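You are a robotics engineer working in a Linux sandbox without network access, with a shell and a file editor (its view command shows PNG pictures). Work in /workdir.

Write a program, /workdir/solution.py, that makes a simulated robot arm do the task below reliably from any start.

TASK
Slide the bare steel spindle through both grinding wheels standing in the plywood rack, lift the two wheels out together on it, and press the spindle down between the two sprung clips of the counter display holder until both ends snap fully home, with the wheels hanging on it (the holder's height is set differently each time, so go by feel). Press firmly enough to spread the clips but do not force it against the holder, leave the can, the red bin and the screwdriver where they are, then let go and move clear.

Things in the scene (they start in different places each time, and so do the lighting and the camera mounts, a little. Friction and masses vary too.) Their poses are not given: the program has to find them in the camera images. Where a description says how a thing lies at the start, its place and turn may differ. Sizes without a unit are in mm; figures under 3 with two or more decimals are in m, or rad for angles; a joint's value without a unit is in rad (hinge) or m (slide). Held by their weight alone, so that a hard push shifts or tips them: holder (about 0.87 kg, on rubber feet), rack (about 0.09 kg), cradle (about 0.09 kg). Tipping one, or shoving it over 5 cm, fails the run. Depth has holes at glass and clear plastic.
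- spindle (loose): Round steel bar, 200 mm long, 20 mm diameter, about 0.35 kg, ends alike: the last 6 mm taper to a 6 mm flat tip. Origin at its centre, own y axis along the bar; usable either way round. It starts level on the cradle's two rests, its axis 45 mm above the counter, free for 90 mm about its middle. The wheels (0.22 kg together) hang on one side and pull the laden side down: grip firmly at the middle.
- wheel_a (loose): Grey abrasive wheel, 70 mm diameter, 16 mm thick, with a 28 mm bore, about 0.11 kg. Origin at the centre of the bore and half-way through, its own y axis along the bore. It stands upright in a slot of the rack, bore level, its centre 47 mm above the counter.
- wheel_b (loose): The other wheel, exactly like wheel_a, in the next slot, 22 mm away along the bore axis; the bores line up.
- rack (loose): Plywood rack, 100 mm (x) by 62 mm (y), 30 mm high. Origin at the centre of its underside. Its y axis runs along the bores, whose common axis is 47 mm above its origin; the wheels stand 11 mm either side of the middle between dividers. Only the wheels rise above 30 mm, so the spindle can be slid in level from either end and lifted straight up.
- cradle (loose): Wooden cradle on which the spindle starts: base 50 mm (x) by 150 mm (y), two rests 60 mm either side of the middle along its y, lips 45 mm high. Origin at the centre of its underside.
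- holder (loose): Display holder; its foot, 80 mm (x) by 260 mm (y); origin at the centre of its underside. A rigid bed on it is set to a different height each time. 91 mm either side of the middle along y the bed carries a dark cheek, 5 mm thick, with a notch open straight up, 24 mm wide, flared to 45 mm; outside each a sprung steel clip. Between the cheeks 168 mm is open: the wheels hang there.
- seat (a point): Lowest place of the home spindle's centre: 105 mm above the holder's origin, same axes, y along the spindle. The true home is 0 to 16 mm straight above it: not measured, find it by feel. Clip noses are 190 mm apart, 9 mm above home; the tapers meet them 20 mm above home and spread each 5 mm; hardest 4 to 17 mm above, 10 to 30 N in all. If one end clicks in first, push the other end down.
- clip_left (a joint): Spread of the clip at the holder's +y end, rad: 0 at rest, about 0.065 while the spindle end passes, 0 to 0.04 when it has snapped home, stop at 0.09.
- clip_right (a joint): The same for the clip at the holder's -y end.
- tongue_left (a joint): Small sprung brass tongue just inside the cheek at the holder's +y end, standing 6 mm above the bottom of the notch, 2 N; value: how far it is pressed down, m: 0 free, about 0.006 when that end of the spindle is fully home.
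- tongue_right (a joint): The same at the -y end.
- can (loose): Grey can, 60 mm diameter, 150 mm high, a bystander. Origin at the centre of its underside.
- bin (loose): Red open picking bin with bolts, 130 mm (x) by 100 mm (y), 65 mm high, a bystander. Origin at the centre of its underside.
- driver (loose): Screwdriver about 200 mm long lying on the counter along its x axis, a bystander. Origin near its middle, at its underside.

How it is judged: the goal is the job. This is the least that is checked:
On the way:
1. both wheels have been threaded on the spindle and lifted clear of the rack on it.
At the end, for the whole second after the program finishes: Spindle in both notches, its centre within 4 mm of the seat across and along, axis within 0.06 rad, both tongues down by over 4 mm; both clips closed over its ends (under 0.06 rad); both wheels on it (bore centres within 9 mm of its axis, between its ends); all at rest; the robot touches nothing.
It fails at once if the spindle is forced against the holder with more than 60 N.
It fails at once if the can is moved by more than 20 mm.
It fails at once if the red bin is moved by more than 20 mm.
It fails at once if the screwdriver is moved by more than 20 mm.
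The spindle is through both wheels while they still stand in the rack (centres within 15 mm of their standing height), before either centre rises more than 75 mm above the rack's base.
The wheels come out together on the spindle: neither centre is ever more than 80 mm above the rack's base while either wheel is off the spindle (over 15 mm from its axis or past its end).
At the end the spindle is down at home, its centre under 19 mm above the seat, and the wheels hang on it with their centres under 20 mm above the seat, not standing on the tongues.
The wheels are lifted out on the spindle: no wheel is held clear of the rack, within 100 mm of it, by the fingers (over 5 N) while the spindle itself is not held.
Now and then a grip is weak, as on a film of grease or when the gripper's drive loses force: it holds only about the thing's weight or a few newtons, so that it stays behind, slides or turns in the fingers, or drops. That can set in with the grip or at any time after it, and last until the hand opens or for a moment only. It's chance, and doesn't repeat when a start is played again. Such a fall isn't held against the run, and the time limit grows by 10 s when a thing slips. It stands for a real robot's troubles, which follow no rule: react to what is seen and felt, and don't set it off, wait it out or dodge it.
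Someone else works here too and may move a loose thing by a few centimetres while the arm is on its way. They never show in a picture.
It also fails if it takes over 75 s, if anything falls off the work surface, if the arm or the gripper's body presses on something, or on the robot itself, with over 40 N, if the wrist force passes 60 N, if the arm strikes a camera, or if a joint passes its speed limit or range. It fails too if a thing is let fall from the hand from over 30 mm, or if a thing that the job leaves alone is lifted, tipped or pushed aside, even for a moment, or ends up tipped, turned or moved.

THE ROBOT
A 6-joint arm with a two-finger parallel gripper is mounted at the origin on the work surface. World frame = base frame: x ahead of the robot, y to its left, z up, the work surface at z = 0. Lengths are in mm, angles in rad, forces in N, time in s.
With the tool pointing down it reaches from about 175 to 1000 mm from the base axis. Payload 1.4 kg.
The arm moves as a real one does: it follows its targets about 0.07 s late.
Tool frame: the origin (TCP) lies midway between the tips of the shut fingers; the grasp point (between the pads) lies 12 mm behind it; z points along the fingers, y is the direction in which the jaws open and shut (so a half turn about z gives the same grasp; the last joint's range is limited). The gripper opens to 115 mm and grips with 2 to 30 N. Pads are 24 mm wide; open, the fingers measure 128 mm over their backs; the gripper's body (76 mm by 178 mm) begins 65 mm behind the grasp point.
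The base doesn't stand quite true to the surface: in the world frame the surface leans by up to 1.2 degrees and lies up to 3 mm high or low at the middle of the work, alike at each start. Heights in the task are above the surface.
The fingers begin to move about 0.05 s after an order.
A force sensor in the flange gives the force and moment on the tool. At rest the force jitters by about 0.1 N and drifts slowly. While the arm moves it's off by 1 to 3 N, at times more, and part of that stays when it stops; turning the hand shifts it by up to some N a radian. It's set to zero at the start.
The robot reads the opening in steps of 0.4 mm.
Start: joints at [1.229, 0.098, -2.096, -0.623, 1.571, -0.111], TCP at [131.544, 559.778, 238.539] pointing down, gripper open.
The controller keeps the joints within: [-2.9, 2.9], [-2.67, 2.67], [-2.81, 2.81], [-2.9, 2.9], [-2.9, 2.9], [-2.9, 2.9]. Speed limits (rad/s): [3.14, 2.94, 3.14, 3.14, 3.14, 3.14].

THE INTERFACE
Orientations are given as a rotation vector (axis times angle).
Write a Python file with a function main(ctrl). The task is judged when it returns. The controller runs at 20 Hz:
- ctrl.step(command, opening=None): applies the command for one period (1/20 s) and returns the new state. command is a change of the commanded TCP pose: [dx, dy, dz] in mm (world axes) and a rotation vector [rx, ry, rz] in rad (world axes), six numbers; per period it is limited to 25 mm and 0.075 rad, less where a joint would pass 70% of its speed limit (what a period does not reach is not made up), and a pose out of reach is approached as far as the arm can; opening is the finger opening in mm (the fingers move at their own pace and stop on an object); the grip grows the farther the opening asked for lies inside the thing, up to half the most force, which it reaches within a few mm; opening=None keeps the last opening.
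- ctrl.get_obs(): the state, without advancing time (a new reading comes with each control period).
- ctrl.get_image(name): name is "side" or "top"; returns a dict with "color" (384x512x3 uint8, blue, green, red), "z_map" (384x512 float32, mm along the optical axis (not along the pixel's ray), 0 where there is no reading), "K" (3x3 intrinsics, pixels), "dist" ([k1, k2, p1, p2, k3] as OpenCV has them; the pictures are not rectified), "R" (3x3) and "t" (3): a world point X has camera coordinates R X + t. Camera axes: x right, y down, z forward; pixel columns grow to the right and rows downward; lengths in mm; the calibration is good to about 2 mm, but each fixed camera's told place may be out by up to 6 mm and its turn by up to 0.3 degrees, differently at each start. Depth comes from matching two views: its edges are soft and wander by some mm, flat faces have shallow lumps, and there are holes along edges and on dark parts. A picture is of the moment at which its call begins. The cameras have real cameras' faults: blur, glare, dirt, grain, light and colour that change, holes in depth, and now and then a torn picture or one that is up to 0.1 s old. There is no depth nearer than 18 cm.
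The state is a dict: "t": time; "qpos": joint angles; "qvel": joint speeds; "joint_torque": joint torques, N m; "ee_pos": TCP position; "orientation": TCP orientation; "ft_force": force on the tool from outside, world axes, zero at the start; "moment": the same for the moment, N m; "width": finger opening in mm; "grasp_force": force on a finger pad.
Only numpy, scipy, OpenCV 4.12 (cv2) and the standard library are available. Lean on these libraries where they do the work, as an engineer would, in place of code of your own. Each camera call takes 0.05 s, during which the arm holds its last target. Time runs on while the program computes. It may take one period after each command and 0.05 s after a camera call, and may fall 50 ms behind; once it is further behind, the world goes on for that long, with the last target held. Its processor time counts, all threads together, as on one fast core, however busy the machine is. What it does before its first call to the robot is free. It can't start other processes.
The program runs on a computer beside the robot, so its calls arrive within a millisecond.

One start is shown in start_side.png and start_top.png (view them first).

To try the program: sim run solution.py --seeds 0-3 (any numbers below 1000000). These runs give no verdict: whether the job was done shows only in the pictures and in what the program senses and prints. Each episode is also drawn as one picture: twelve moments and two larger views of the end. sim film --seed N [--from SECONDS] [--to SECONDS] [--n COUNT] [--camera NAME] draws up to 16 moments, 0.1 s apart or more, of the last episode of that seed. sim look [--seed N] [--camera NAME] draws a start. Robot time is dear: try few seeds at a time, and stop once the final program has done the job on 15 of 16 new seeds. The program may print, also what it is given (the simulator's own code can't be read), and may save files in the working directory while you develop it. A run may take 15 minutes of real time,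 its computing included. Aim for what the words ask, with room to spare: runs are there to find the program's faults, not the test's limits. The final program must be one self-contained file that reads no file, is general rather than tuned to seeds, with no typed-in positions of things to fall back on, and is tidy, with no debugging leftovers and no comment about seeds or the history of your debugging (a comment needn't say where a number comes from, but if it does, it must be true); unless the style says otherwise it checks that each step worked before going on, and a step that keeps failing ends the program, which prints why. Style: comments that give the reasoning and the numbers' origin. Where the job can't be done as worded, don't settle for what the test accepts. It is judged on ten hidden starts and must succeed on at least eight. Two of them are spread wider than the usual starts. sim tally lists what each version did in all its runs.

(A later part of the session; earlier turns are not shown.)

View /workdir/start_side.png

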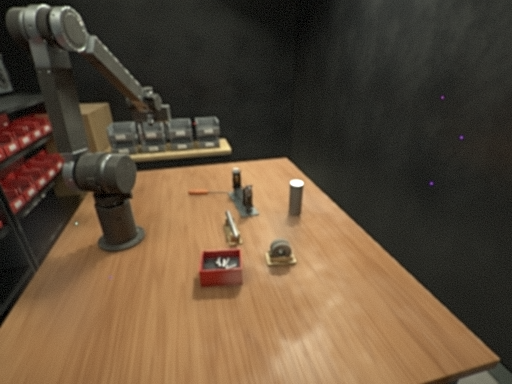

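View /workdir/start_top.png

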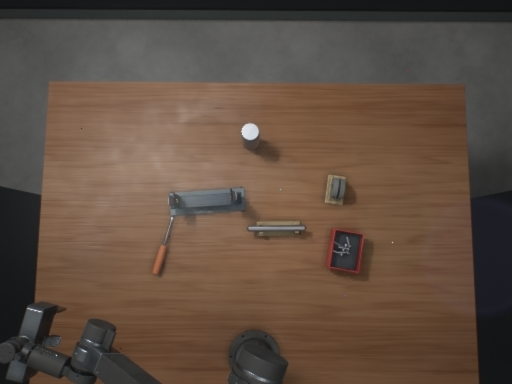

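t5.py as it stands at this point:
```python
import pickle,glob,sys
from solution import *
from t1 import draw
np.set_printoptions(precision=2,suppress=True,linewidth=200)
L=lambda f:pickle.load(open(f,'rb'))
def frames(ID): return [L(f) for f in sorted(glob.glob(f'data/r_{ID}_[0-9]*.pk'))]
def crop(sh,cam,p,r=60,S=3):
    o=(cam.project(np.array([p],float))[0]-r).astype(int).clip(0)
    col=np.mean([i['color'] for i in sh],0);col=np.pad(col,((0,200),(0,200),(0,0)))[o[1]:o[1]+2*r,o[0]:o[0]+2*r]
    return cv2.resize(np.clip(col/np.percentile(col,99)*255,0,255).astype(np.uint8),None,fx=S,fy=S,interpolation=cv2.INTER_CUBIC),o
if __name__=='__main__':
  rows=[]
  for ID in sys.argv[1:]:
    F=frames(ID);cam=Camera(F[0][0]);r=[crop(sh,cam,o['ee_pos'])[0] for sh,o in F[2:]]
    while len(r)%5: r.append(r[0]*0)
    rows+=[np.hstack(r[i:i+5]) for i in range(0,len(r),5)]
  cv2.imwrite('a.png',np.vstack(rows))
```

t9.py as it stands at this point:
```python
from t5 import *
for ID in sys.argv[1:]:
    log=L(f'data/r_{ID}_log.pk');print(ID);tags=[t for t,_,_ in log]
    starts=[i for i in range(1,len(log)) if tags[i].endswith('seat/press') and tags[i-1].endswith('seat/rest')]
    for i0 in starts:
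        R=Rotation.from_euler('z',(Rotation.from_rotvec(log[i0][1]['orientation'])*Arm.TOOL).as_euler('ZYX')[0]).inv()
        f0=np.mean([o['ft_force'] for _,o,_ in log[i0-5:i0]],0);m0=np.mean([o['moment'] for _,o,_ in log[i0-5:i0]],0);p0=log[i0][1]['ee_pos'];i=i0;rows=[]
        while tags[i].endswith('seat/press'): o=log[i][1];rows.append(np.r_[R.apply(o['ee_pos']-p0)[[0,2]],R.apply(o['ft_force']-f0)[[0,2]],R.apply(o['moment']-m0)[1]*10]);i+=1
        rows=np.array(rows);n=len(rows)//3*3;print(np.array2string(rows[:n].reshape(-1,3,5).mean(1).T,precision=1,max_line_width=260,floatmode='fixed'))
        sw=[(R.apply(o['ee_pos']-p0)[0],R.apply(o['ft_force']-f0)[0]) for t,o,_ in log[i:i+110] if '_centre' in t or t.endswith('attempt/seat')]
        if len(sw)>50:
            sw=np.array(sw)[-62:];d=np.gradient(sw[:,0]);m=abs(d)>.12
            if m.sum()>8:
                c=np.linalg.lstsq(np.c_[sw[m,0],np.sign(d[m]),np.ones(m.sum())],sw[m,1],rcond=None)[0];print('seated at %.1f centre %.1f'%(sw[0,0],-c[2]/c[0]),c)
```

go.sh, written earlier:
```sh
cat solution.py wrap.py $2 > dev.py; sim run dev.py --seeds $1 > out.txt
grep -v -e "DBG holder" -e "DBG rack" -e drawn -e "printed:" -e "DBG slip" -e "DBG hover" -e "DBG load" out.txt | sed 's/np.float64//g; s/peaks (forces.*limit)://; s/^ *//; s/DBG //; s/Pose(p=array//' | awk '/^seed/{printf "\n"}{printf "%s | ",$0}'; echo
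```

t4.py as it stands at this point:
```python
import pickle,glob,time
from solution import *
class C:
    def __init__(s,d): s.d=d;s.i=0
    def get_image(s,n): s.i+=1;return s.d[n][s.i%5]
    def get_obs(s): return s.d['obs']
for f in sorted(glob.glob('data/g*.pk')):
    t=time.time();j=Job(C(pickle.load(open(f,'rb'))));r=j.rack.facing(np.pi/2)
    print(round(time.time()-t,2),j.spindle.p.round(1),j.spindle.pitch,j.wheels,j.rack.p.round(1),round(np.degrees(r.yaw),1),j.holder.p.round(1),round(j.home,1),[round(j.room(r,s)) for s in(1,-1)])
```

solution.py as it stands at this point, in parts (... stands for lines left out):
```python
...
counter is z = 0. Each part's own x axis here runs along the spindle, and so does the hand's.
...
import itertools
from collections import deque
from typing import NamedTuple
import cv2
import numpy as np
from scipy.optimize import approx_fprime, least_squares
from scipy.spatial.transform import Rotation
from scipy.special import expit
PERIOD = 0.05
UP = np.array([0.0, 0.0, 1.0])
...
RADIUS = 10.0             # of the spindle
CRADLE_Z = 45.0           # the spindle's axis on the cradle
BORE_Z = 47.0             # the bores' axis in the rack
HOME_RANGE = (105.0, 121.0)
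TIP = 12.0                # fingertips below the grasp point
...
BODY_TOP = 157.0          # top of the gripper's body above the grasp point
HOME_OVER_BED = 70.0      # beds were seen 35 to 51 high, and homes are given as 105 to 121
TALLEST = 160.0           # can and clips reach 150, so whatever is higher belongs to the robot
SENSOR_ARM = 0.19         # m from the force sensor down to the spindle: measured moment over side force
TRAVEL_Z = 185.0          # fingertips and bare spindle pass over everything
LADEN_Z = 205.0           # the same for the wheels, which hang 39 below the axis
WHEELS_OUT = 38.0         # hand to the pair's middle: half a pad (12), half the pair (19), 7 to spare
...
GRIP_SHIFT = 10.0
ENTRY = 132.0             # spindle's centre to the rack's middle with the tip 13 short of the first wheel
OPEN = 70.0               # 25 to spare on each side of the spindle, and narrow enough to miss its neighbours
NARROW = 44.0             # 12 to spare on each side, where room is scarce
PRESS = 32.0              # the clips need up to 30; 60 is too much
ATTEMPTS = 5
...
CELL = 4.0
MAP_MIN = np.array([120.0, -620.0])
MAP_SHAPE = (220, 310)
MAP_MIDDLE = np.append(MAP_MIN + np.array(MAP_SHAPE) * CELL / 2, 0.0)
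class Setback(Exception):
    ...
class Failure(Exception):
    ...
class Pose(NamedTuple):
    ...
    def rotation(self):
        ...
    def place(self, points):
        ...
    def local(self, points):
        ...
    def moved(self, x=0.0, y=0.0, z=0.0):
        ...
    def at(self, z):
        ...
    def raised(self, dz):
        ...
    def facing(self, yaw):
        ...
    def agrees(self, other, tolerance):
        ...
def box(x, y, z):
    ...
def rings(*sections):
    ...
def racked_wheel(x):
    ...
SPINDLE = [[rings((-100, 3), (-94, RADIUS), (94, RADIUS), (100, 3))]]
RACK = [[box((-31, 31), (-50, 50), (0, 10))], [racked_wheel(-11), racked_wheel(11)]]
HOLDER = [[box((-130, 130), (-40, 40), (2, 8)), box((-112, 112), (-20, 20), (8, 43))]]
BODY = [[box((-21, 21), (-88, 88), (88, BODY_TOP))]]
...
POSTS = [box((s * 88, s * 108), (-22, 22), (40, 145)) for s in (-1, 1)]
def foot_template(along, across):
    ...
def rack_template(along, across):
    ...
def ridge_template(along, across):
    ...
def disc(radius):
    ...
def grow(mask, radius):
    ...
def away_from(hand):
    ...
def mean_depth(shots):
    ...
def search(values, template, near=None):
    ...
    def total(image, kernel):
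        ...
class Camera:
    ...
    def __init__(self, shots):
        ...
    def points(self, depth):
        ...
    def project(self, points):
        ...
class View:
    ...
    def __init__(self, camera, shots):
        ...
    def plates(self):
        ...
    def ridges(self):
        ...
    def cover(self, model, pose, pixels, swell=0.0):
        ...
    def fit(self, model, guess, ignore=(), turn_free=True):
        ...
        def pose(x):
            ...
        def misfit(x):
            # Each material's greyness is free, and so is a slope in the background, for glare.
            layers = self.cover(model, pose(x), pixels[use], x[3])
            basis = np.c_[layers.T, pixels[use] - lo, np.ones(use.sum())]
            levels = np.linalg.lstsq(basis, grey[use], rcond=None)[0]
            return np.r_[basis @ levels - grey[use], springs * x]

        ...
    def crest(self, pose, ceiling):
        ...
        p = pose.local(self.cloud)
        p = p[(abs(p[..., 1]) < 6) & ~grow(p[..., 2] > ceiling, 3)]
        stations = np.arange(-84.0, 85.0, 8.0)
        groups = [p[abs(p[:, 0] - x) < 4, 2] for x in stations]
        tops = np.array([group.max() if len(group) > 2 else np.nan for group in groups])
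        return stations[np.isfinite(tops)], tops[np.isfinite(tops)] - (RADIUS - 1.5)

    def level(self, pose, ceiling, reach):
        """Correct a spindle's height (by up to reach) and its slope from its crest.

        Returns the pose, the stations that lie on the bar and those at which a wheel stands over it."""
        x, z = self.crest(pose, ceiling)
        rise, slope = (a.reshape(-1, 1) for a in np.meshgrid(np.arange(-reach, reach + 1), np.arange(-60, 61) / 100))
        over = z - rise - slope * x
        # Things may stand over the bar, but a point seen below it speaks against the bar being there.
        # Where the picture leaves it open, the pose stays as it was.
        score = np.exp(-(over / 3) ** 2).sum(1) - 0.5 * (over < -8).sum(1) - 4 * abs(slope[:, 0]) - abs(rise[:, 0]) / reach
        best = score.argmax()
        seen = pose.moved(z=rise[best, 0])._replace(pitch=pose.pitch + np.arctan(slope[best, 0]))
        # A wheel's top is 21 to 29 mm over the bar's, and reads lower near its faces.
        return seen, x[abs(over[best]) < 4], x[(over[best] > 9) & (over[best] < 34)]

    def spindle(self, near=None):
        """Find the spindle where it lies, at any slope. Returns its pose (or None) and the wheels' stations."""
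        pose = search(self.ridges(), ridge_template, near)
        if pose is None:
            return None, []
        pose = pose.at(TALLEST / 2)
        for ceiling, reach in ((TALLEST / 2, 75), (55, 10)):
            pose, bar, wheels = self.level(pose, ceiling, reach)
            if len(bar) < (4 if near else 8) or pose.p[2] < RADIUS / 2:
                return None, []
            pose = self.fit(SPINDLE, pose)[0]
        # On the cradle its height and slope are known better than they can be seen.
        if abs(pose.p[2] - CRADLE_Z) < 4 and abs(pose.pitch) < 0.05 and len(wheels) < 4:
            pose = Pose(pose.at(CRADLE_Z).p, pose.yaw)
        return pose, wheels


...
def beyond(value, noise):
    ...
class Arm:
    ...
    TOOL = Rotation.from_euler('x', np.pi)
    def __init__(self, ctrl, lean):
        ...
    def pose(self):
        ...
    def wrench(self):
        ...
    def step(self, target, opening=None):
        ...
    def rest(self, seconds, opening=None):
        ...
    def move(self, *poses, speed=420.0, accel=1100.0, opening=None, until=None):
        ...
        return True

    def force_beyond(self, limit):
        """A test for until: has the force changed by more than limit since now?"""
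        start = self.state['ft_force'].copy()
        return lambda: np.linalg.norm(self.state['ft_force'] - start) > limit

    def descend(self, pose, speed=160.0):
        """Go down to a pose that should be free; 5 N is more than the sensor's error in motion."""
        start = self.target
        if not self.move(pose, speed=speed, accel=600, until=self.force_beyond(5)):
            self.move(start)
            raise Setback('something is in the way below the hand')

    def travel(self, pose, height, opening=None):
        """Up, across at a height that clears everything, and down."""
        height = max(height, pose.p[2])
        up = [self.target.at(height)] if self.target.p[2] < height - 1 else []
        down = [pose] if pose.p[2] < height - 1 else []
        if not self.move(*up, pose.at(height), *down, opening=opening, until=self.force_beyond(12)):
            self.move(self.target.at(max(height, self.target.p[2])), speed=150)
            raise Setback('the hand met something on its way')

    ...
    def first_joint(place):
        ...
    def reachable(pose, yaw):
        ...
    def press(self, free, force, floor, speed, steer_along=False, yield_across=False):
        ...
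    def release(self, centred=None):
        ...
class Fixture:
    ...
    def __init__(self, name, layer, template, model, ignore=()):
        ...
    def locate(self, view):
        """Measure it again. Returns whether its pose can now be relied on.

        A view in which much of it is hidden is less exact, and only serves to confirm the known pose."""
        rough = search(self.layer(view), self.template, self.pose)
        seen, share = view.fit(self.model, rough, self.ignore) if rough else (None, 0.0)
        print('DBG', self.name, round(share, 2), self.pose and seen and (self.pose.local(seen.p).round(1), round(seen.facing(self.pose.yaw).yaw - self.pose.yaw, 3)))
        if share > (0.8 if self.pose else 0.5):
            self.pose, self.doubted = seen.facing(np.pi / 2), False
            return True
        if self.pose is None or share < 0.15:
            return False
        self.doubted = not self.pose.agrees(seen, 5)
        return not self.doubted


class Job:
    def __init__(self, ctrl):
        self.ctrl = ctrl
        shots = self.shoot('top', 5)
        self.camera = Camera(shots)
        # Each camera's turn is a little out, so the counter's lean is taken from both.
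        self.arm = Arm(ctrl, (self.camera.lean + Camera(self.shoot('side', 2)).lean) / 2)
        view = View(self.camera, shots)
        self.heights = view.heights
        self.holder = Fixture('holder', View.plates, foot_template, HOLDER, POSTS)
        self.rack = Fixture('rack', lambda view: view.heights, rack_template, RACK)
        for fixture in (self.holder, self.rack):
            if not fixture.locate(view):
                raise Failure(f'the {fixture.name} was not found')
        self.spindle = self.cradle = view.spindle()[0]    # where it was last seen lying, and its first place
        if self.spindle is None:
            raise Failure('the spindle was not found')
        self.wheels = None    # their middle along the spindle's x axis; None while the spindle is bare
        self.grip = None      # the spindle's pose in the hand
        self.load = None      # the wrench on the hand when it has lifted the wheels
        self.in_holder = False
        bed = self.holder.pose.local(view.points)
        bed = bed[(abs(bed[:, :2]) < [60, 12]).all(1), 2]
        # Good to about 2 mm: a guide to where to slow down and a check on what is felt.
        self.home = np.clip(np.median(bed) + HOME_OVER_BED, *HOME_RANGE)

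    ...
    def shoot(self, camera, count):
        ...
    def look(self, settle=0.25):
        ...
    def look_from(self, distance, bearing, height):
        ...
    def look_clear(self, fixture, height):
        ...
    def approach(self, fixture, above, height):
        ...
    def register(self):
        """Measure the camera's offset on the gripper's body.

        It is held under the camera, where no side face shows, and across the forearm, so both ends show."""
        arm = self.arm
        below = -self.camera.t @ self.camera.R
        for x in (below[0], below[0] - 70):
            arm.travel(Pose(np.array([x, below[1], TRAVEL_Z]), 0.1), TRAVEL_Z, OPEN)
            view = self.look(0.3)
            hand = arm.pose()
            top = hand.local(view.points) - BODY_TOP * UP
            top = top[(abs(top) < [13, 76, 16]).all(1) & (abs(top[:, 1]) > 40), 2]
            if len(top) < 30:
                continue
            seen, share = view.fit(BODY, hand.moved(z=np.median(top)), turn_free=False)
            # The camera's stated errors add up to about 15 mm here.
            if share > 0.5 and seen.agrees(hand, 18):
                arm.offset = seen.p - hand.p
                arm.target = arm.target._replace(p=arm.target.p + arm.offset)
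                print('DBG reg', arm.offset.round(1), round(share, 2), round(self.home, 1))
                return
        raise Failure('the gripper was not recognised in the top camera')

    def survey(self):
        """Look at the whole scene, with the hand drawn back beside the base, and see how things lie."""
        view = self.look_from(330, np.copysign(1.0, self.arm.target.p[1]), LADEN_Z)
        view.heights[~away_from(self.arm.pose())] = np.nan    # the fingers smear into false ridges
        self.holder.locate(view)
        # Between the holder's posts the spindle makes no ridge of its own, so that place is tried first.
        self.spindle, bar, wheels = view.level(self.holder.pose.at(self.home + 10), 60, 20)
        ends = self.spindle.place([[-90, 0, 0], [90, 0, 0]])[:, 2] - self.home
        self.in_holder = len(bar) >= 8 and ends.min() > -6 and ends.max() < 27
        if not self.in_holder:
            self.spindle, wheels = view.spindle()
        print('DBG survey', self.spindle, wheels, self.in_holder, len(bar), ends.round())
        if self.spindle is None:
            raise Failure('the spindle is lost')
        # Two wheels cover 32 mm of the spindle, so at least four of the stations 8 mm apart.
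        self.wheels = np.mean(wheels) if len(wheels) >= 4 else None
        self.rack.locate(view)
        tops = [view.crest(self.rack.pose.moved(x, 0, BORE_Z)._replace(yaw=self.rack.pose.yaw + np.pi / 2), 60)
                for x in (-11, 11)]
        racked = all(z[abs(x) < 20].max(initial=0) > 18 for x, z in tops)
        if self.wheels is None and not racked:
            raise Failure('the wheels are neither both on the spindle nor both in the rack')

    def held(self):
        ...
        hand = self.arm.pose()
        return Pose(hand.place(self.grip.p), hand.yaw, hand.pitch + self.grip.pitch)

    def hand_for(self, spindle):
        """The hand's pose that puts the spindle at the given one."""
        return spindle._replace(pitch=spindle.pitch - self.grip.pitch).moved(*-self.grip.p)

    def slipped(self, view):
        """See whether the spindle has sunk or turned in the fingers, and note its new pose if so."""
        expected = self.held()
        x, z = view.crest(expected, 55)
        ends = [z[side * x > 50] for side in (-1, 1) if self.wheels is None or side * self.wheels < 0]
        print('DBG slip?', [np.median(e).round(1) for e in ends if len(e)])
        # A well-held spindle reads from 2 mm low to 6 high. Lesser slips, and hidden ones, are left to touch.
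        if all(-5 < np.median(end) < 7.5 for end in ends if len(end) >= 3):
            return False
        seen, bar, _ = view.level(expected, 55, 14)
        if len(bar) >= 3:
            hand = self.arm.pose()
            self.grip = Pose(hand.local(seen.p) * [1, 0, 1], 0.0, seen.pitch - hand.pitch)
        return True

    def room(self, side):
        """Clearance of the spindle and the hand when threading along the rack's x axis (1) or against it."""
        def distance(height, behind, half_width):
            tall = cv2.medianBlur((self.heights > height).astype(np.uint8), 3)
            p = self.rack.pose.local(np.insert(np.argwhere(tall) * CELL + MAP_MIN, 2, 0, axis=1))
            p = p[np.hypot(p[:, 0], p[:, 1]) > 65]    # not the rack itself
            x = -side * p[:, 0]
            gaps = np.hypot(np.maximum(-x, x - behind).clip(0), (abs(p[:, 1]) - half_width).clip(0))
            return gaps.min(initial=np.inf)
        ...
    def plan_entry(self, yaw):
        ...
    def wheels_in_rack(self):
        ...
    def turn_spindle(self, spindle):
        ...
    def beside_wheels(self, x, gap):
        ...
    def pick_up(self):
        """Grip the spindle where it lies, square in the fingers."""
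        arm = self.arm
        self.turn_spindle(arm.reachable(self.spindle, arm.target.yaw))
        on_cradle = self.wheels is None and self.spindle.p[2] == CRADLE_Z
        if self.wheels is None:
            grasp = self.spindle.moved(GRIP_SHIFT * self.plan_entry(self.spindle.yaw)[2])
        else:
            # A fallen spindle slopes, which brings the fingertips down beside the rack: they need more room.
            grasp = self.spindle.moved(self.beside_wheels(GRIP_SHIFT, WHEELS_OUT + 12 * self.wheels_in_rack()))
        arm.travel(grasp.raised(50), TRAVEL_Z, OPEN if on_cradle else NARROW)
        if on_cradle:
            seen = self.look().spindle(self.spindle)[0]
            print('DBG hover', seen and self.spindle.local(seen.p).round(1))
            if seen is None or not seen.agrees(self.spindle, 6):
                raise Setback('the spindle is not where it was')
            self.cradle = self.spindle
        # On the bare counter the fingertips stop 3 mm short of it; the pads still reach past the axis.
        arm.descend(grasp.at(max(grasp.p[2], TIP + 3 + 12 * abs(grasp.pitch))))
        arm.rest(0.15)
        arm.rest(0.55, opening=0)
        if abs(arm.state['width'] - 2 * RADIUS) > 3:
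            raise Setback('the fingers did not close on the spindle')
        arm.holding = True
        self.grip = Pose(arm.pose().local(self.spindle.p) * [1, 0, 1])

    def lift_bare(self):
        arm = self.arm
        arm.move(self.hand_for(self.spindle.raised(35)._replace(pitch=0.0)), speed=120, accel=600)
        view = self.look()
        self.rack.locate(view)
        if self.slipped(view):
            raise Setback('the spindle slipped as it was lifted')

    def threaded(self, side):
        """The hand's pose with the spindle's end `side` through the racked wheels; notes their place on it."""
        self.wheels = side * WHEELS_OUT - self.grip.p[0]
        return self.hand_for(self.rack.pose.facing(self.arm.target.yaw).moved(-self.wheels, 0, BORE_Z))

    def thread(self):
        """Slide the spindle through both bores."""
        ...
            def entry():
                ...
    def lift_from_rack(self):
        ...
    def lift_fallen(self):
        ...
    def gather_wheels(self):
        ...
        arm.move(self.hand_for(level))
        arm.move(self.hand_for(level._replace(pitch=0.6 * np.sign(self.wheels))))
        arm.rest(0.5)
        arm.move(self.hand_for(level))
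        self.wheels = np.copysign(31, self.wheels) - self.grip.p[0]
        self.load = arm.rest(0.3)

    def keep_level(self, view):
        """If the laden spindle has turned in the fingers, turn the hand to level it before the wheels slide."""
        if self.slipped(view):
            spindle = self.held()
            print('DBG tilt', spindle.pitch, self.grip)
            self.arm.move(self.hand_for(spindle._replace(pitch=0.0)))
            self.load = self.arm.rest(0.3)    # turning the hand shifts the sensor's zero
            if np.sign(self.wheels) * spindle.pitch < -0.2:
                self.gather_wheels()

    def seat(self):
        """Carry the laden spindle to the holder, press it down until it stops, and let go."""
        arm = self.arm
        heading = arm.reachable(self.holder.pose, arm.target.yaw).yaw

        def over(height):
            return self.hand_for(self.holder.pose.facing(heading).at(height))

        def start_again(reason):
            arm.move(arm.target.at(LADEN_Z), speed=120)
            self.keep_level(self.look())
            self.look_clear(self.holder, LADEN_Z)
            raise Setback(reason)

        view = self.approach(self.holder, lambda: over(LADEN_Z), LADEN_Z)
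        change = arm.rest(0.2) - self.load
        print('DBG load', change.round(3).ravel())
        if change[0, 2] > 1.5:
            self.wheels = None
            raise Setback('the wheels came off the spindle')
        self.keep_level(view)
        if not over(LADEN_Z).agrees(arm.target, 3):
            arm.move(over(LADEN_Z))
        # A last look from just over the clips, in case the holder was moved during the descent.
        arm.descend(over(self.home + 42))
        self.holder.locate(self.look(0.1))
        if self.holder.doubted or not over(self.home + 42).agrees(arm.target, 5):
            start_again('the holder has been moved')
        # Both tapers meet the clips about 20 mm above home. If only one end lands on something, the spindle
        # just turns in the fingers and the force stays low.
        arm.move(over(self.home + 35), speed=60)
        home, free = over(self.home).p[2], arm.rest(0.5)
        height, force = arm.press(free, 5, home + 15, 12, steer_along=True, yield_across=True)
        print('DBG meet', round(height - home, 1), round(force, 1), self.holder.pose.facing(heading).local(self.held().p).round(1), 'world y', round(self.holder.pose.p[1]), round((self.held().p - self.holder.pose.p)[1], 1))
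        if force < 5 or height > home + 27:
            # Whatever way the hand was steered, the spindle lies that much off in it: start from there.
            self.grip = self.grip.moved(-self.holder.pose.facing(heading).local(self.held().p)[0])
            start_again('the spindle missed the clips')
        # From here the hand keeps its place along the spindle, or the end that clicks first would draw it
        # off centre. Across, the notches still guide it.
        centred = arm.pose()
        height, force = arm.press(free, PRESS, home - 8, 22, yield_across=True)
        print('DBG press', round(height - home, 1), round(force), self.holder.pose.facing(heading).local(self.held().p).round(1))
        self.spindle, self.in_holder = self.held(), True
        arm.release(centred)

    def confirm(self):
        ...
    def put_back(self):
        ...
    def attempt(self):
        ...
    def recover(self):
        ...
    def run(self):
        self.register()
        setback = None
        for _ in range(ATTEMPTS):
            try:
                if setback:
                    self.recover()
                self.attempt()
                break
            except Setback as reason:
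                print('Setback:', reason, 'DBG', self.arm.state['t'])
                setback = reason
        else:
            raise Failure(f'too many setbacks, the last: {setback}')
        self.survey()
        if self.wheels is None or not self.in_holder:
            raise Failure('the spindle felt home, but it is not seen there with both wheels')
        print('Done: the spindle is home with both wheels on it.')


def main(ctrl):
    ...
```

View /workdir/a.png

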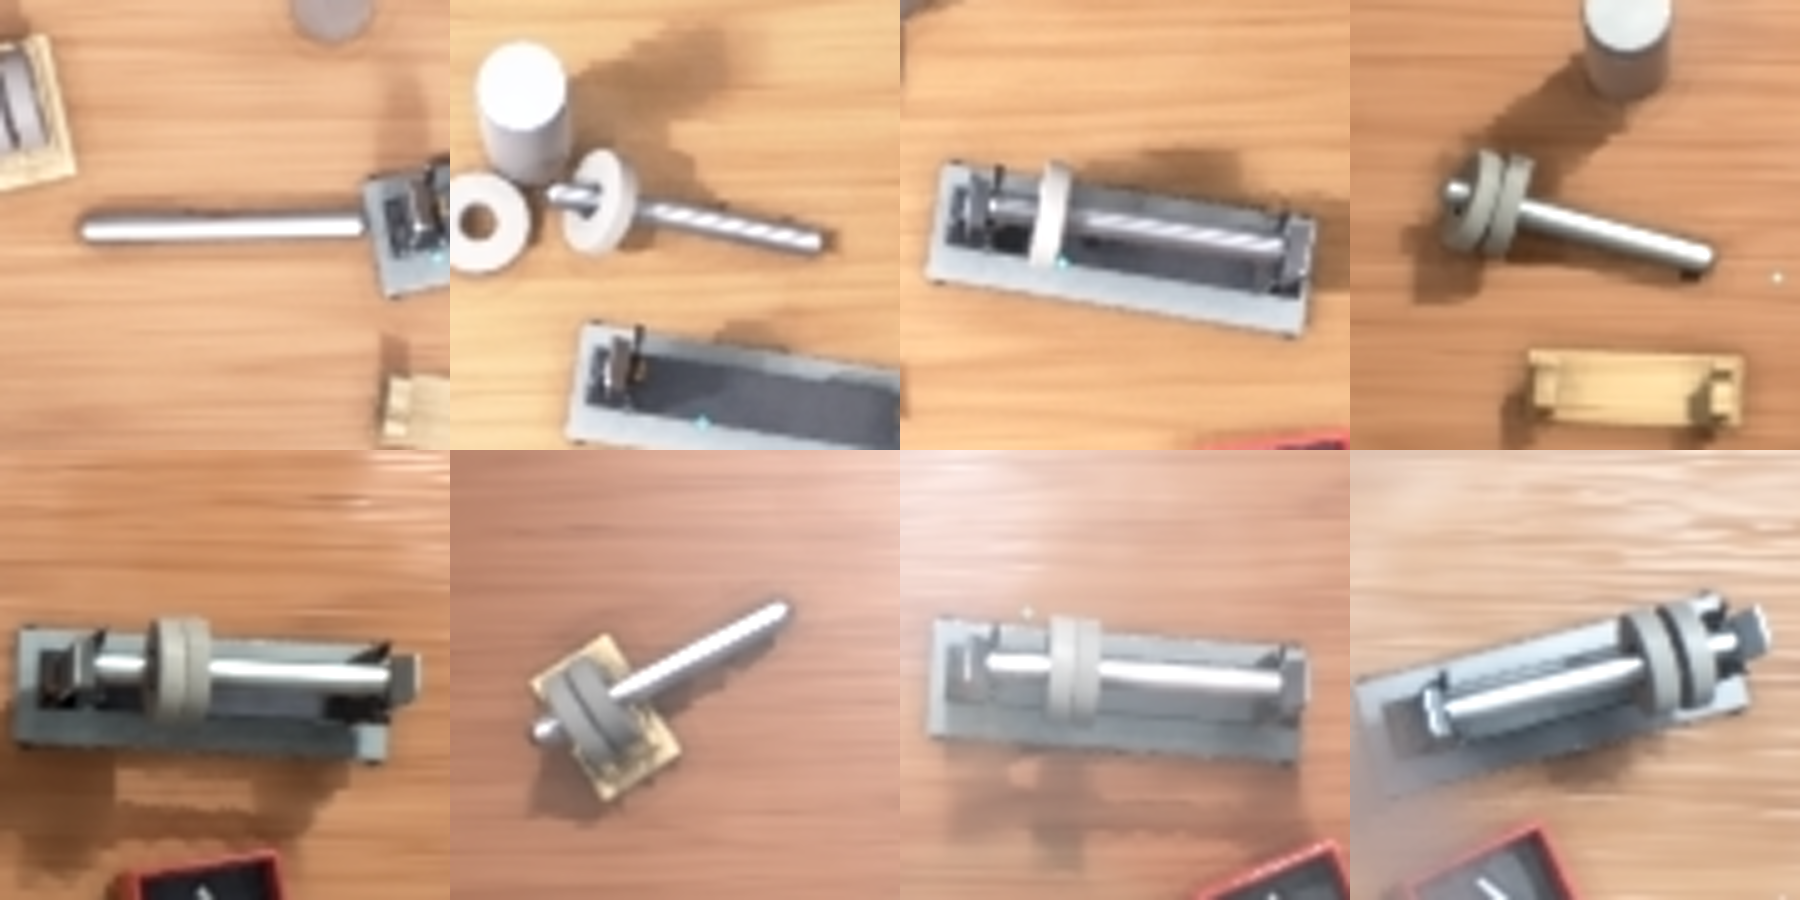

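```bash
cd /workdir; python3 - <<'E'
exec(open('edit.py').read())
rep('''        if share > (0.8 if self.pose else 0.5):
            self.pose, self.doubted = seen.facing(np.pi / 2), False
            return True
        if self.pose is None or share < 0.15:
            return False
        self.doubted = not self.pose.agrees(seen, 5)
        return not self.doubted
''','''        if share < (0.15 if self.pose else 0.5):
            return False
        self.doubted = self.pose is not None and not self.pose.agrees(seen, 5)
        if self.pose is None or share > 0.93 or self.doubted and share > 0.8:
            self.pose, self.doubted = seen.facing(np.pi / 2), False
        return not self.doubted
''')
rep("for x in (below[0], below[0] - 70):","for x, enough in ((below[0], 0.6), (below[0] - 70, 0.35)):    # nearer the base there is less clutter")
rep('''            if share > 0.5 and seen.agrees(hand, 18):
                arm.offset = seen.p - hand.p
''','''            if share > enough and seen.agrees(hand, 18):
                # Lumps in the depth can exceed the 3 mm by which the counter may lie high or low.
                arm.offset = np.clip(seen.p - hand.p, [-18, -18, -3], [18, 18, 3])
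''')
span("    def descend(","    def travel(",'''    def descend(self, pose):
        """Go down to a pose that should be free; 5 N is more than the sensor's error in motion."""
        start = self.target
        if self.move(pose, speed=160, accel=600, until=self.force_beyond(5)):
            return
        if self.pose().p[2] < pose.p[2] + 3:    # touched down all but at the goal: stay just clear
            self.move(pose.at(self.pose().p[2] + 1.5))
            return
        self.move(start)
        raise Setback('something is in the way below the hand')

''')
rep('''    def level(self, pose, ceiling, reach):
        """Correct a spindle's height (by up to reach) and its slope from its crest.
''','''    def level(self, pose, ceiling, reach, doubt):
        """Correct a spindle's height (by up to reach, expected within doubt) and its slope from its crest.
''')
rep('''        score = np.exp(-(over / 3) ** 2).sum(1) - 0.5 * (over < -8).sum(1) - 4 * abs(slope[:, 0]) - abs(rise[:, 0]) / reach
        best = score.argmax()''','''        score = (np.exp(-(over / 3) ** 2) - 0.5 * (over < -8)).sum(1, keepdims=True)
        best = np.argmax(score - 4 * abs(slope) - abs(rise) / doubt)''')
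rep("self.level(pose, ceiling, reach)","self.level(pose, ceiling, reach, doubt=reach)")
rep("self.home + 10), 60, 20)","self.home + 10), 60, 20, doubt=20)")
span("    def slipped(","    def room(",'''    def slipped(self, view):
        """See whether the spindle has sunk or turned in the fingers, and note its new pose if so."""
        x, z = view.crest(self.held(), 55)
        ends = [z[side * x > 50] for side in (-1, 1) if self.wheels is None or side * self.wheels < 0]
        print('DBG slip?', [np.median(e).round(1) for e in ends if len(e)])
        # A well-held spindle reads from 2 mm low to 6 high. Lesser slips, and hidden ones, are left to touch.
        if all(-5 < np.median(end) < 7.5 for end in ends if len(end) >= 3):
            return False
        self.measure_grip(view)
        return True

    def measure_grip(self, view):
        """Take the spindle's height and slope in the hand from a view; it can only have sunk a few mm."""
        seen, bar, _ = view.level(self.held(), 55, 12, doubt=2.5)
        if len(bar) >= 3:
            hand = self.arm.pose()
            self.grip = Pose(hand.local(seen.p) * [1, 0, 1], 0.0, seen.pitch - hand.pitch)

''')
span("    def keep_level(","    def seat(",'''    def keep_level(self, view):
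        """If the laden spindle has turned in the fingers, or may have, turn the hand until it is level."""
        if self.grip_unsure:
            self.measure_grip(view)
        elif not self.slipped(view):
            return
        spindle, self.grip_unsure = self.held(), False
        print('DBG tilt', spindle.pitch, self.grip)
        self.arm.move(self.hand_for(spindle._replace(pitch=0.0)))
        self.load = self.arm.rest(0.3)    # turning the hand shifts the sensor's zero
        if np.sign(self.wheels) * spindle.pitch < -0.2:    # steep enough for the wheels to have slid out
            self.gather_wheels()

''')
rep('''        self.load = None      #''','''        self.grip_unsure = False    # whether its slope there needs measuring
        self.load = None      #''')
rep('''        self.grip = Pose(arm.pose().local(self.spindle.p) * [1, 0, 1])
''','''        self.grip, self.grip_unsure = Pose(arm.pose().local(self.spindle.p) * [1, 0, 1]), self.wheels is not None
''')
rep('''            start_again('the spindle missed the clips')''','''            self.grip_unsure = True
            start_again('the spindle missed the clips')''')
rep("if seen is None or not seen.agrees(self.spindle, 6):","if seen and not Pose(seen.at(CRADLE_Z).p, seen.yaw).agrees(self.spindle, 7):")
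rep('''        self.in_holder = len(bar) >= 8 and ends.min() > -6 and ends.max() < 27
        if not self.in_holder:
''','''        in_holder = len(bar) >= 8 and ends.min() > -6 and ends.max() < 27
        if not in_holder:
''')
rep("wheels, self.in_holder, len(bar)","wheels, in_holder, len(bar)")
rep('''        self.rack.locate(view)
        tops = [view.crest(self.rack.pose.moved(x, 0, BORE_Z)._replace(yaw=self.rack.pose.yaw + np.pi / 2), 60)
                for x in (-11, 11)]
        racked = all(z[abs(x) < 20].max(initial=0) > 18 for x, z in tops)
        if self.wheels is None and not racked:
''','''        self.in_holder = in_holder and self.wheels is not None
        self.rack.locate(view)
        p = self.rack.pose.local(view.points)
        rims = [(abs(p - [x, 0, BORE_Z + 30]) < [7, 20, 12]).all(1).sum() for x in (-11, 11)]
        print('DBG rims', rims)
        if self.wheels is None and min(rims) < 10:    # a standing wheel's top covers some 40 pixels
''')
rep("if self.wheels is None or not self.in_holder:","if not self.in_holder:")
rep('''    def lift_bare(self):
        arm = self.arm
''','''    def lift_bare(self):
        """Lift the bare spindle clear and see that it has come up true."""
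        arm = self.arm
        for end in (-1, 1):    # if it fell with a tip in a bore, draw that out first
            tip = self.spindle.moved(100 * end)
            if np.linalg.norm(self.rack.pose.local(tip.p) - BORE_Z * UP) < 30:
                level = Pose(tip.at(BORE_Z).p, tip.yaw).moved(-100 * end)
                self.spindle = level.moved(-55 * end)
                arm.move(self.hand_for(level), self.hand_for(self.spindle), speed=60)
''')
save()
E
mk(){ cat > inj_$1.py <<E

def _inject(s,t,op):
    s.k=getattr(s,'k',0)
    if '$2' in t or s.k: s.k+=1
    if $3<=s.k<$3+$4: return $5
    if s.k==$3+$4: return 0
    return op
E
}
mk j thread/move 12 4 23
rm data/r_*; for p in f:35 c:32 i:41 j:42; do bash go.sh ${p#*:} inj_${p%:*}.py; done
```

```text

seed 35: ran (55.27 s, 2.37 s of it while the program computed) | {'wrist_N': 31.58, 'joint_speed': 0.48}; upsets: ['holder was moved 22 mm at 4.3 s'] | ID 342424 | reg [-0.   0.7  3. ] 0.8 105.8 | Setback: the spindle left the fingers 10.7333 | survey ([595.06349413,  42.67197712,  13.        ]), yaw=(1.5828856950095103), pitch=(0.0)) [] False 0 [10. 10.] | rims [np.int64(47), np.int64(48)] | room 0 199 -1 -1 [10.   0.  -3.1] | recentred None | Setback: the wheels did not come up on the spindle 26.9417 | survey ([662.78990953, 243.83597448,  34.        ]), yaw=(1.7686148669475572), pitch=(-0.27436539252641645)) [-84. -76. -68. -60. -52.] False 1 [-21.  41.] | rims [np.int64(48), np.int64(47)] | tilt 0.0013070784649140688 ([ 9.94443258, -0.        , -0.93194372]), yaw=0.0, pitch=(0.0)) | meet 21.9 5.2 [  3.5  -1.  127.5] world y -184 3.7 | press 4.2 34 [  3.1  -2.2 108.5] | recentred [  0.4  -1.2 -18.6] | felt [0.8 0.6] | survey ([ 608.5869574 , -184.49766604,  107.8157152 ]), yaw=(1.7584486785745679), pitch=(-0.019997333973150535)) [-68. -60. -52. -44. -36. -28.] True 16 [4. 0.] | rims [np.int64(0), np.int64(0)] | Done: the spindle is home with both wheels on it. | 1 run | 

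seed 32: ran (56.88 s, 1.93 s of it while the program computed) | {'wrist_N': 33.28, 'joint_speed': 0.42} | ID 390491 | reg [0.  9.6 1.9] 0.81 116.2 | room 111 0 1 -1 [ 9.9 -0.  -1.1] | meet 14.7 1.4 [-0.000e+00  1.000e-01  1.309e+02] world y 276 0.1 | tilt 0.15011672076598936 ([ 9.98305049, -0.        , -0.0936891 ]), yaw=0.0, pitch=(0.14888994760949725)) | Setback: the spindle missed the clips 27.475 | meet 15.1 1.6 [ -0.2   0.3 131.2] world y 276 0.2 | tilt 0.1792706431512593 ([10.14490456, -0.        , -0.06941099]), yaw=0.0, pitch=(0.3269828858406948)) | Setback: the spindle missed the clips 37.3333 | meet 17.2 5.4 [ -7.6  -0.9 133.2] world y 276 7.3 | press -1.4 35 [ -7.8   0.9 113.3] | recentred [  1.7   1.  -19.2] | felt [-2.  -2.1] | survey ([523.29978766, 275.98188015, 118.21977995]), yaw=(1.7678376039110335), pitch=(0.019997333973150535)) [36. 44. 52. 60. 68. 76.] True 16 [0. 4.] | rims [np.int64(0), np.int64(0)] | Done: the spindle is home with both wheels on it. | 1 run | 

seed 41: ran (43.63 s, 1.93 s of it while the program computed) | {'wrist_N': 29.58, 'joint_speed': 0.54}; upsets: ['holder was moved 15 mm at 3.2 s'] | ID 152715 | reg [-5.   2.4  3. ] 0.82 117.5 | room 145 212 1 -1 [ 9.9 -0.  -1.3] | Setback: the spindle left the fingers 17.1417 | survey ([599.74466652, 316.04058826,  34.96782251]), yaw=(2.0958577696028957), pitch=(0.25436805855326594)) [44. 52. 60. 68. 76. 84.] False 1 [-15.  31.] | rims [np.int64(48), np.int64(44)] | tilt 0.03088790770475903 ([10.29635663,  0.        , -3.08085357]), yaw=0.0, pitch=(0.0299910048568779)) | meet 21.0 5.7 [  2.    0.8 138.3] world y -180 -2.0 | press 2.3 32 [  1.8   2.6 118.5] | recentred [ -0.3   1.8 -19.3] | felt [1.  0.7] | survey ([ 501.53705087, -179.78366902,  119.47066779]), yaw=(1.4717987339055139), pitch=(-0.009999666686665238)) [28. 36. 44. 52. 60.] True 16 [3. 1.] | rims [np.int64(0), np.int64(0)] | Done: the spindle is home with both wheels on it. | 1 run | 

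seed 42: ran (47.41 s, 2.26 s of it while the program computed) | {'wrist_N': 33.89, 'joint_speed': 0.48} | ID 515599 | reg [-0.1 -4.2  3. ] 0.77 106.5 | room 56 0 1 -1 [ 9.9 -0.  -1.2] | snag [ 0.         -0.26472947  6.46529985] [-81.00865453  -0.50129971 -48.42540079] | Setback: the spindle left the fingers 15.4333 | survey ([ 560.97199832, -317.48263726,   12.        ]), yaw=(1.8331483658636367), pitch=(0.0)) [] False 0 [10. 10.] | rims [np.int64(47), np.int64(47)] | room 60 0 1 -1 [ 9.8 -0.  -4. ] | meet 21.0 5.9 [1.000e-01 8.000e-01 1.272e+02] world y 164 -0.3 | press 2.6 32 [-1.000e-01  2.000e-01  1.077e+02] | recentred [  0.2  -0.8 -19.4] | felt [ 0.1 -0.3] | survey ([642.63022918, 163.85093362, 108.45582081]), yaw=(1.3425397164205606), pitch=(-0.009999666686665238)) [28. 36. 44. 52. 60. 68.] True 15 [3. 1.] | rims [np.int64(0), np.int64(0)] | Done: the spindle is home with both wheels on it. | 1 run |
```

```bash
cd /workdir; cat > t11.py <<'E'
from t5 import *
import io,contextlib
rows=[]
for ID in (390491,342424,152715,515599):
    F=frames(ID);cam=Camera(F[0][0]);v=View(cam,F[0][0]);p=v.spindle()[0].facing(1.57);r=[]
    col=np.mean([i['color'] for i in F[0][0]],0);col=np.clip((col/np.percentile(col[100:250,100:400],99))**.7*255,0,255).astype(np.uint8);g=cv2.cvtColor(((v.grey+.2)*180).astype(np.uint8),8)
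    o=(cam.project(p.p[None])[0]-[40,20]).astype(int)
    for c in(col,g):
        im=cv2.resize(c[o[1]:o[1]+40,o[0]:o[0]+80],None,fx=11,fy=11,interpolation=cv2.INTER_CUBIC);draw(im,cam,SPINDLE,p.p,p.rotation,11,o,(0,255,0));r.append(im)
    rows.append(np.hstack(r))
    P=p.local(v.points);m=(abs(P[:,1])<5)&(P[:,2]>-15)&(abs(P[:,0])<115);print(ID,p,P[m,0].min(),P[m,0].max())
cv2.imwrite('a.png',np.vstack(rows))
E
python3 t11.py; python3 t9.py 390491
```

View /workdir/a.png

```text
390491 Pose(p=array([531.15, -28.97,  45.  ]), yaw=np.float64(1.7603913835432086), pitch=0.0) -100.63743281550828 99.67439989222368
342424 Pose(p=array([ 459.68, -137.34,   45.  ]), yaw=np.float64(1.4171041906913378), pitch=0.0) -100.72850912685767 97.78073088041118
152715 Pose(p=array([417.49, 127.81,  45.  ]), yaw=np.float64(1.9016294667460223), pitch=0.0) -97.37427521274607 98.76992172268646
515599 Pose(p=array([474.06,  35.76,  45.  ]), yaw=np.float64(1.7527481806774088), pitch=0.0) -95.14971948645956 98.22706360737897
390491
[[ -0.0  -0.2  -0.1  -0.1  -0.0  -0.0   0.1   0.1   0.2   0.3   0.3   0.3   0.2]
 [  0.1  -0.4  -2.8  -5.2  -7.1  -8.8 -10.6 -12.4 -14.0 -14.8 -16.7 -18.5 -19.9]
 [  0.1   0.2   0.3   0.3   0.4  -0.0  -0.2   0.4  -0.1  -0.5  -0.2  -0.0  -0.5]
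 [  0.2   0.1   0.3   0.3   0.3   0.3   0.4   0.6   0.6   0.4   0.7   0.7   1.3]
 [  0.1   0.0  -0.0  -0.1   0.1   0.2   0.2   0.2   0.3   0.3   0.3   0.2   0.8]]
[[ -0.0  -0.1  -0.1  -0.1  -0.0   0.1   0.2   0.2   0.2   0.2   0.2   0.2   0.1]
 [  0.1  -0.5  -2.9  -5.2  -7.1  -8.7 -10.3 -12.0 -13.6 -15.2 -17.0 -18.6 -19.7]
 [  0.1   0.1   0.3   0.3  -0.1   0.1  -0.3  -0.4  -0.1  -0.2  -0.3  -0.4  -0.2]
 [ -0.2   0.0   0.1   0.2   0.1   0.5   0.4   0.1   0.3   0.7   0.6   0.8   1.2]
 [  0.1   0.1   0.1   0.3   0.5   0.5   0.5   0.5   0.5   0.4   0.2   0.6   1.2]]
[[  0.0  -0.0  -0.0  -0.1  -0.2  -1.0  -1.9  -2.5  -2.9  -3.1  -3.3  -3.5  -4.0  -4.4  -4.8  -5.1  -5.6  -6.1  -6.2  -6.6  -7.4  -7.8  -8.0  -8.2  -8.3  -8.3  -8.0  -7.5  -7.2  -7.1  -6.5  -6.4  -6.7  -8.2  -9.1  -9.1  -8.6  -8.2  -7.9  -7.6]
 [  0.1  -0.6  -2.9  -4.9  -5.5  -5.8  -6.2  -6.6  -6.9  -7.7  -9.0  -9.7  -9.9 -10.2 -10.6 -11.2 -11.5 -11.8 -13.2 -14.0 -14.1 -14.7 -15.6 -16.0 -16.7 -17.3 -17.5 -17.9 -19.3 -22.9 -26.7 -29.3 -32.8 -36.0 -37.1 -37.2 -37.3 -37.5 -37.6 -37.8]
 [ -0.2  -0.1  -0.4  -1.2  -1.2  -0.9  -0.7  -0.5  -0.4  -0.4  -0.7  -0.8  -0.8  -0.6  -0.7  -0.9  -0.4  -0.4  -0.9  -1.0  -0.4  -0.6  -0.6   0.0   0.1   0.2  -0.5  -1.1  -0.4  -0.4   3.2   5.0   4.8   2.3   2.7   0.2  -2.6  -3.4  -4.6  -4.7]
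 [ -0.3   0.2   0.4   1.0   0.8   0.8   0.5   0.2   0.3   0.5   0.8   1.1   0.8   0.7   0.7   1.0   0.7   0.1   0.7   1.2   0.7   0.8   1.4   1.9   3.1   3.7   3.9   4.7   7.8   4.7   5.4   6.4   2.7   2.6  13.5  18.5  21.7  28.3  31.2  32.8]
 [  0.1   0.0   0.5   1.3   1.3   1.1   0.7   0.5   0.4   0.6   1.0   1.1   0.9   0.8   0.7   0.8   0.6   0.6   1.0   1.0   0.7   0.7   1.0   1.0   1.6   1.7   2.6   3.3   3.8   4.4  -1.1  -5.1  -8.4  -3.6   1.9   9.3  16.3  21.2  25.4  26.3]]
```

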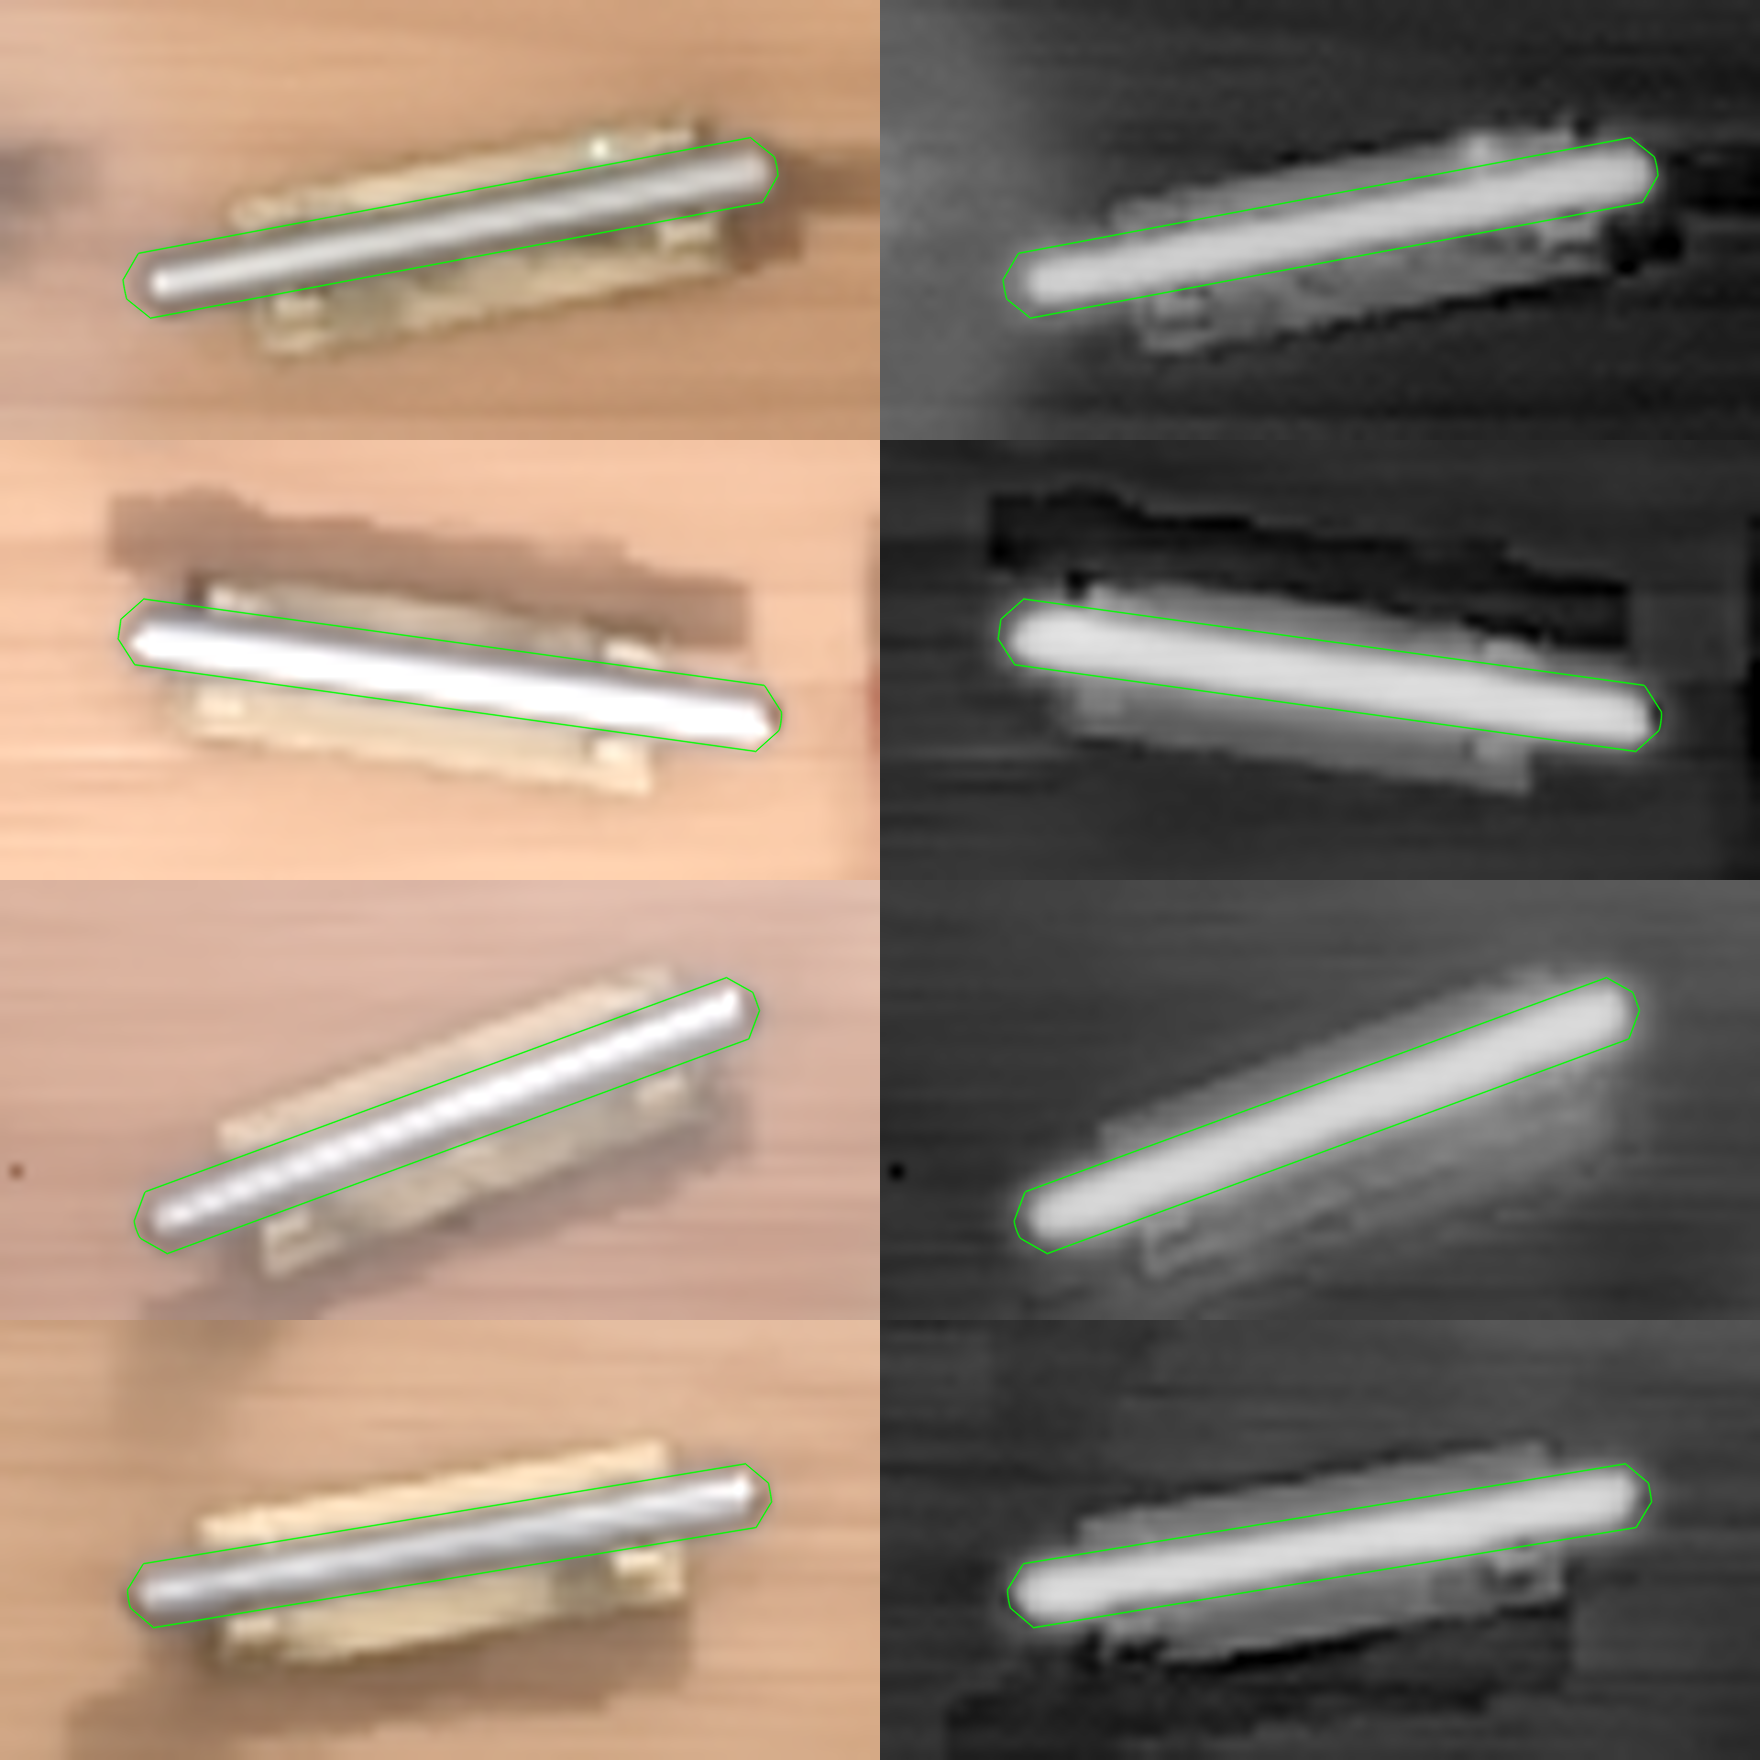

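```bash
cd /workdir; cat > t12.py <<'E'
from t5 import *
import io,contextlib
S=[frames(ID)[0][0] for ID in (390491,342424,152715,515599)]+[L(f)['top'] for f in sorted(glob.glob('data/g*.pk'))]
for sh in S:
    cam=Camera(sh);v=View(cam,sh);H=Fixture('h',View.plates,foot_template,HOLDER,POSTS);R=Fixture('rack', lambda view: view.heights, rack_template, RACK)
    with contextlib.redirect_stdout(io.StringIO()):H.locate(v);R.locate(v)
    print(v.spindle()[0].p[:2].round(1),H.pose.p[:2].round(1),R.pose.p[:2].round(1),round(R.pose.yaw,3))
E
python3 t12.py > o1; python3 - <<'E'
exec(open('edit.py').read())
rep('''            basis = np.c_[layers.T, pixels[use] - lo, np.ones(use.sum())]
''','''            bare = 1 - layers.sum(0)
            basis = np.c_[layers.T, bare, bare[:, None] * (pixels[use] - lo)]
''')
rep('''        # On the cradle its height''','''        # Only the tips tell its place along the axis, and they have other backgrounds than the middle.
        tips = self.fit(SPINDLE, pose, ignore=[box((-76, 76), (-30, 30), (-10, 10))], turn_free=False)[0]
        pose = pose.moved(pose.local(tips.p)[0])
        # On the cradle its height''')
span("        def start_again(","        view = self.approach(self.holder",'''        def back_off():
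            arm.move(arm.target.at(LADEN_Z), speed=120)
            self.keep_level(self.look())
            self.look_clear(self.holder, LADEN_Z)

''')
rep("            start_again('the holder has been moved')","            back_off()\n            raise Setback('the holder has been moved')")
span("            # Whatever way the hand was steered","        # From here the hand keeps",'''            # Next time start from where the hand was steered to, and 3 mm further from the end that rode up.
            steered, slope = self.holder.pose.facing(heading).local(self.held().p)[0], self.grip.pitch
            self.grip_unsure = True
            back_off()
            self.grip = self.grip.moved(np.clip(40 * (self.grip.pitch - slope), -3, 3) - steered)
            raise Setback('the spindle missed the clips')
''')
save()
E
python3 t12.py > o2; paste o1 o2
```

```text
[531.2 -29. ] [523.1 276.4] [ 690.  -129.2] 1.307	[531. -29.] [523.3 275.7] [ 689.9 -129.3] 1.306
[ 459.7 -137.3] [ 605.  -162.3] [676.3 187.9] 1.786	[ 459.4 -136.6] [ 605.1 -162.4] [676.2 187.9] 1.786
[417.5 127.8] [ 500.3 -164.8] [573.2 366.1] 2.102	[417.8 126. ] [ 500.7 -165.1] [573.  365.8] 2.104
[474.1  35.8] [642.2 163.7] [ 520.9 -178.6] 1.854	[474.  36.] [642.5 164. ] [ 521.8 -178.2] 1.855
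[ 538.6 -134.1] [ 655.1 -169.2] [637.8 207.4] 1.132	[ 537.9 -132.6] [ 655.3 -169.2] [637.1 207.9] 1.133
[474.8  62.2] [595.1 245.1] [ 640.1 -160.7] 1.714	[474.8  61.9] [595.1 245.1] [ 640.1 -160.7] 1.714
[414.2  66.9] [579.8 232.2] [ 582.4 -271.4] 0.996	[414.2  65.9] [579.9 232.3] [ 581.9 -271.2] 0.997
[549.3 -61.8] [640.1 218.3] [ 531.1 -383.1] 1.578	[548.8 -61.6] [640.1 218.3] [ 531.2 -383.3] 1.58
[414.1  70.9] [ 504.7 -182.4] [613.1 283.1] 1.913	[414.9  69. ] [ 504.8 -182.4] [615.6 284.4] 1.898
[ 467.3 -131.7] [ 645.4 -216.1] [619.7 327.5] 1.414	[ 466.7 -131.9] [ 645.7 -216.3] [619.8 328.1] 1.418
[489.1  17. ] [586.9 257.2] [ 508.6 -162.1] 1.86	[488.9  17.8] [586.9 257.3] [ 508.6 -162.1] 1.86
[ 454.4 -139.5] [ 633.2 -206.1] [674.5 189.3] 1.282	[ 454.4 -139.4] [ 633.4 -206.2] [675.4 189.4] 1.277
[ 510.4 -107.2] [556.7 312.5] [ 660.2 -206.9] 1.588	[ 510.4 -109. ] [556.8 312.8] [ 660.4 -206.7] 1.588
[ 474.6 -103.4] [492.4 315.3] [ 646.4 -153.4] 1.617	[ 474.2 -103. ] [492.6 315.6] [ 645.2 -153.7] 1.616
```

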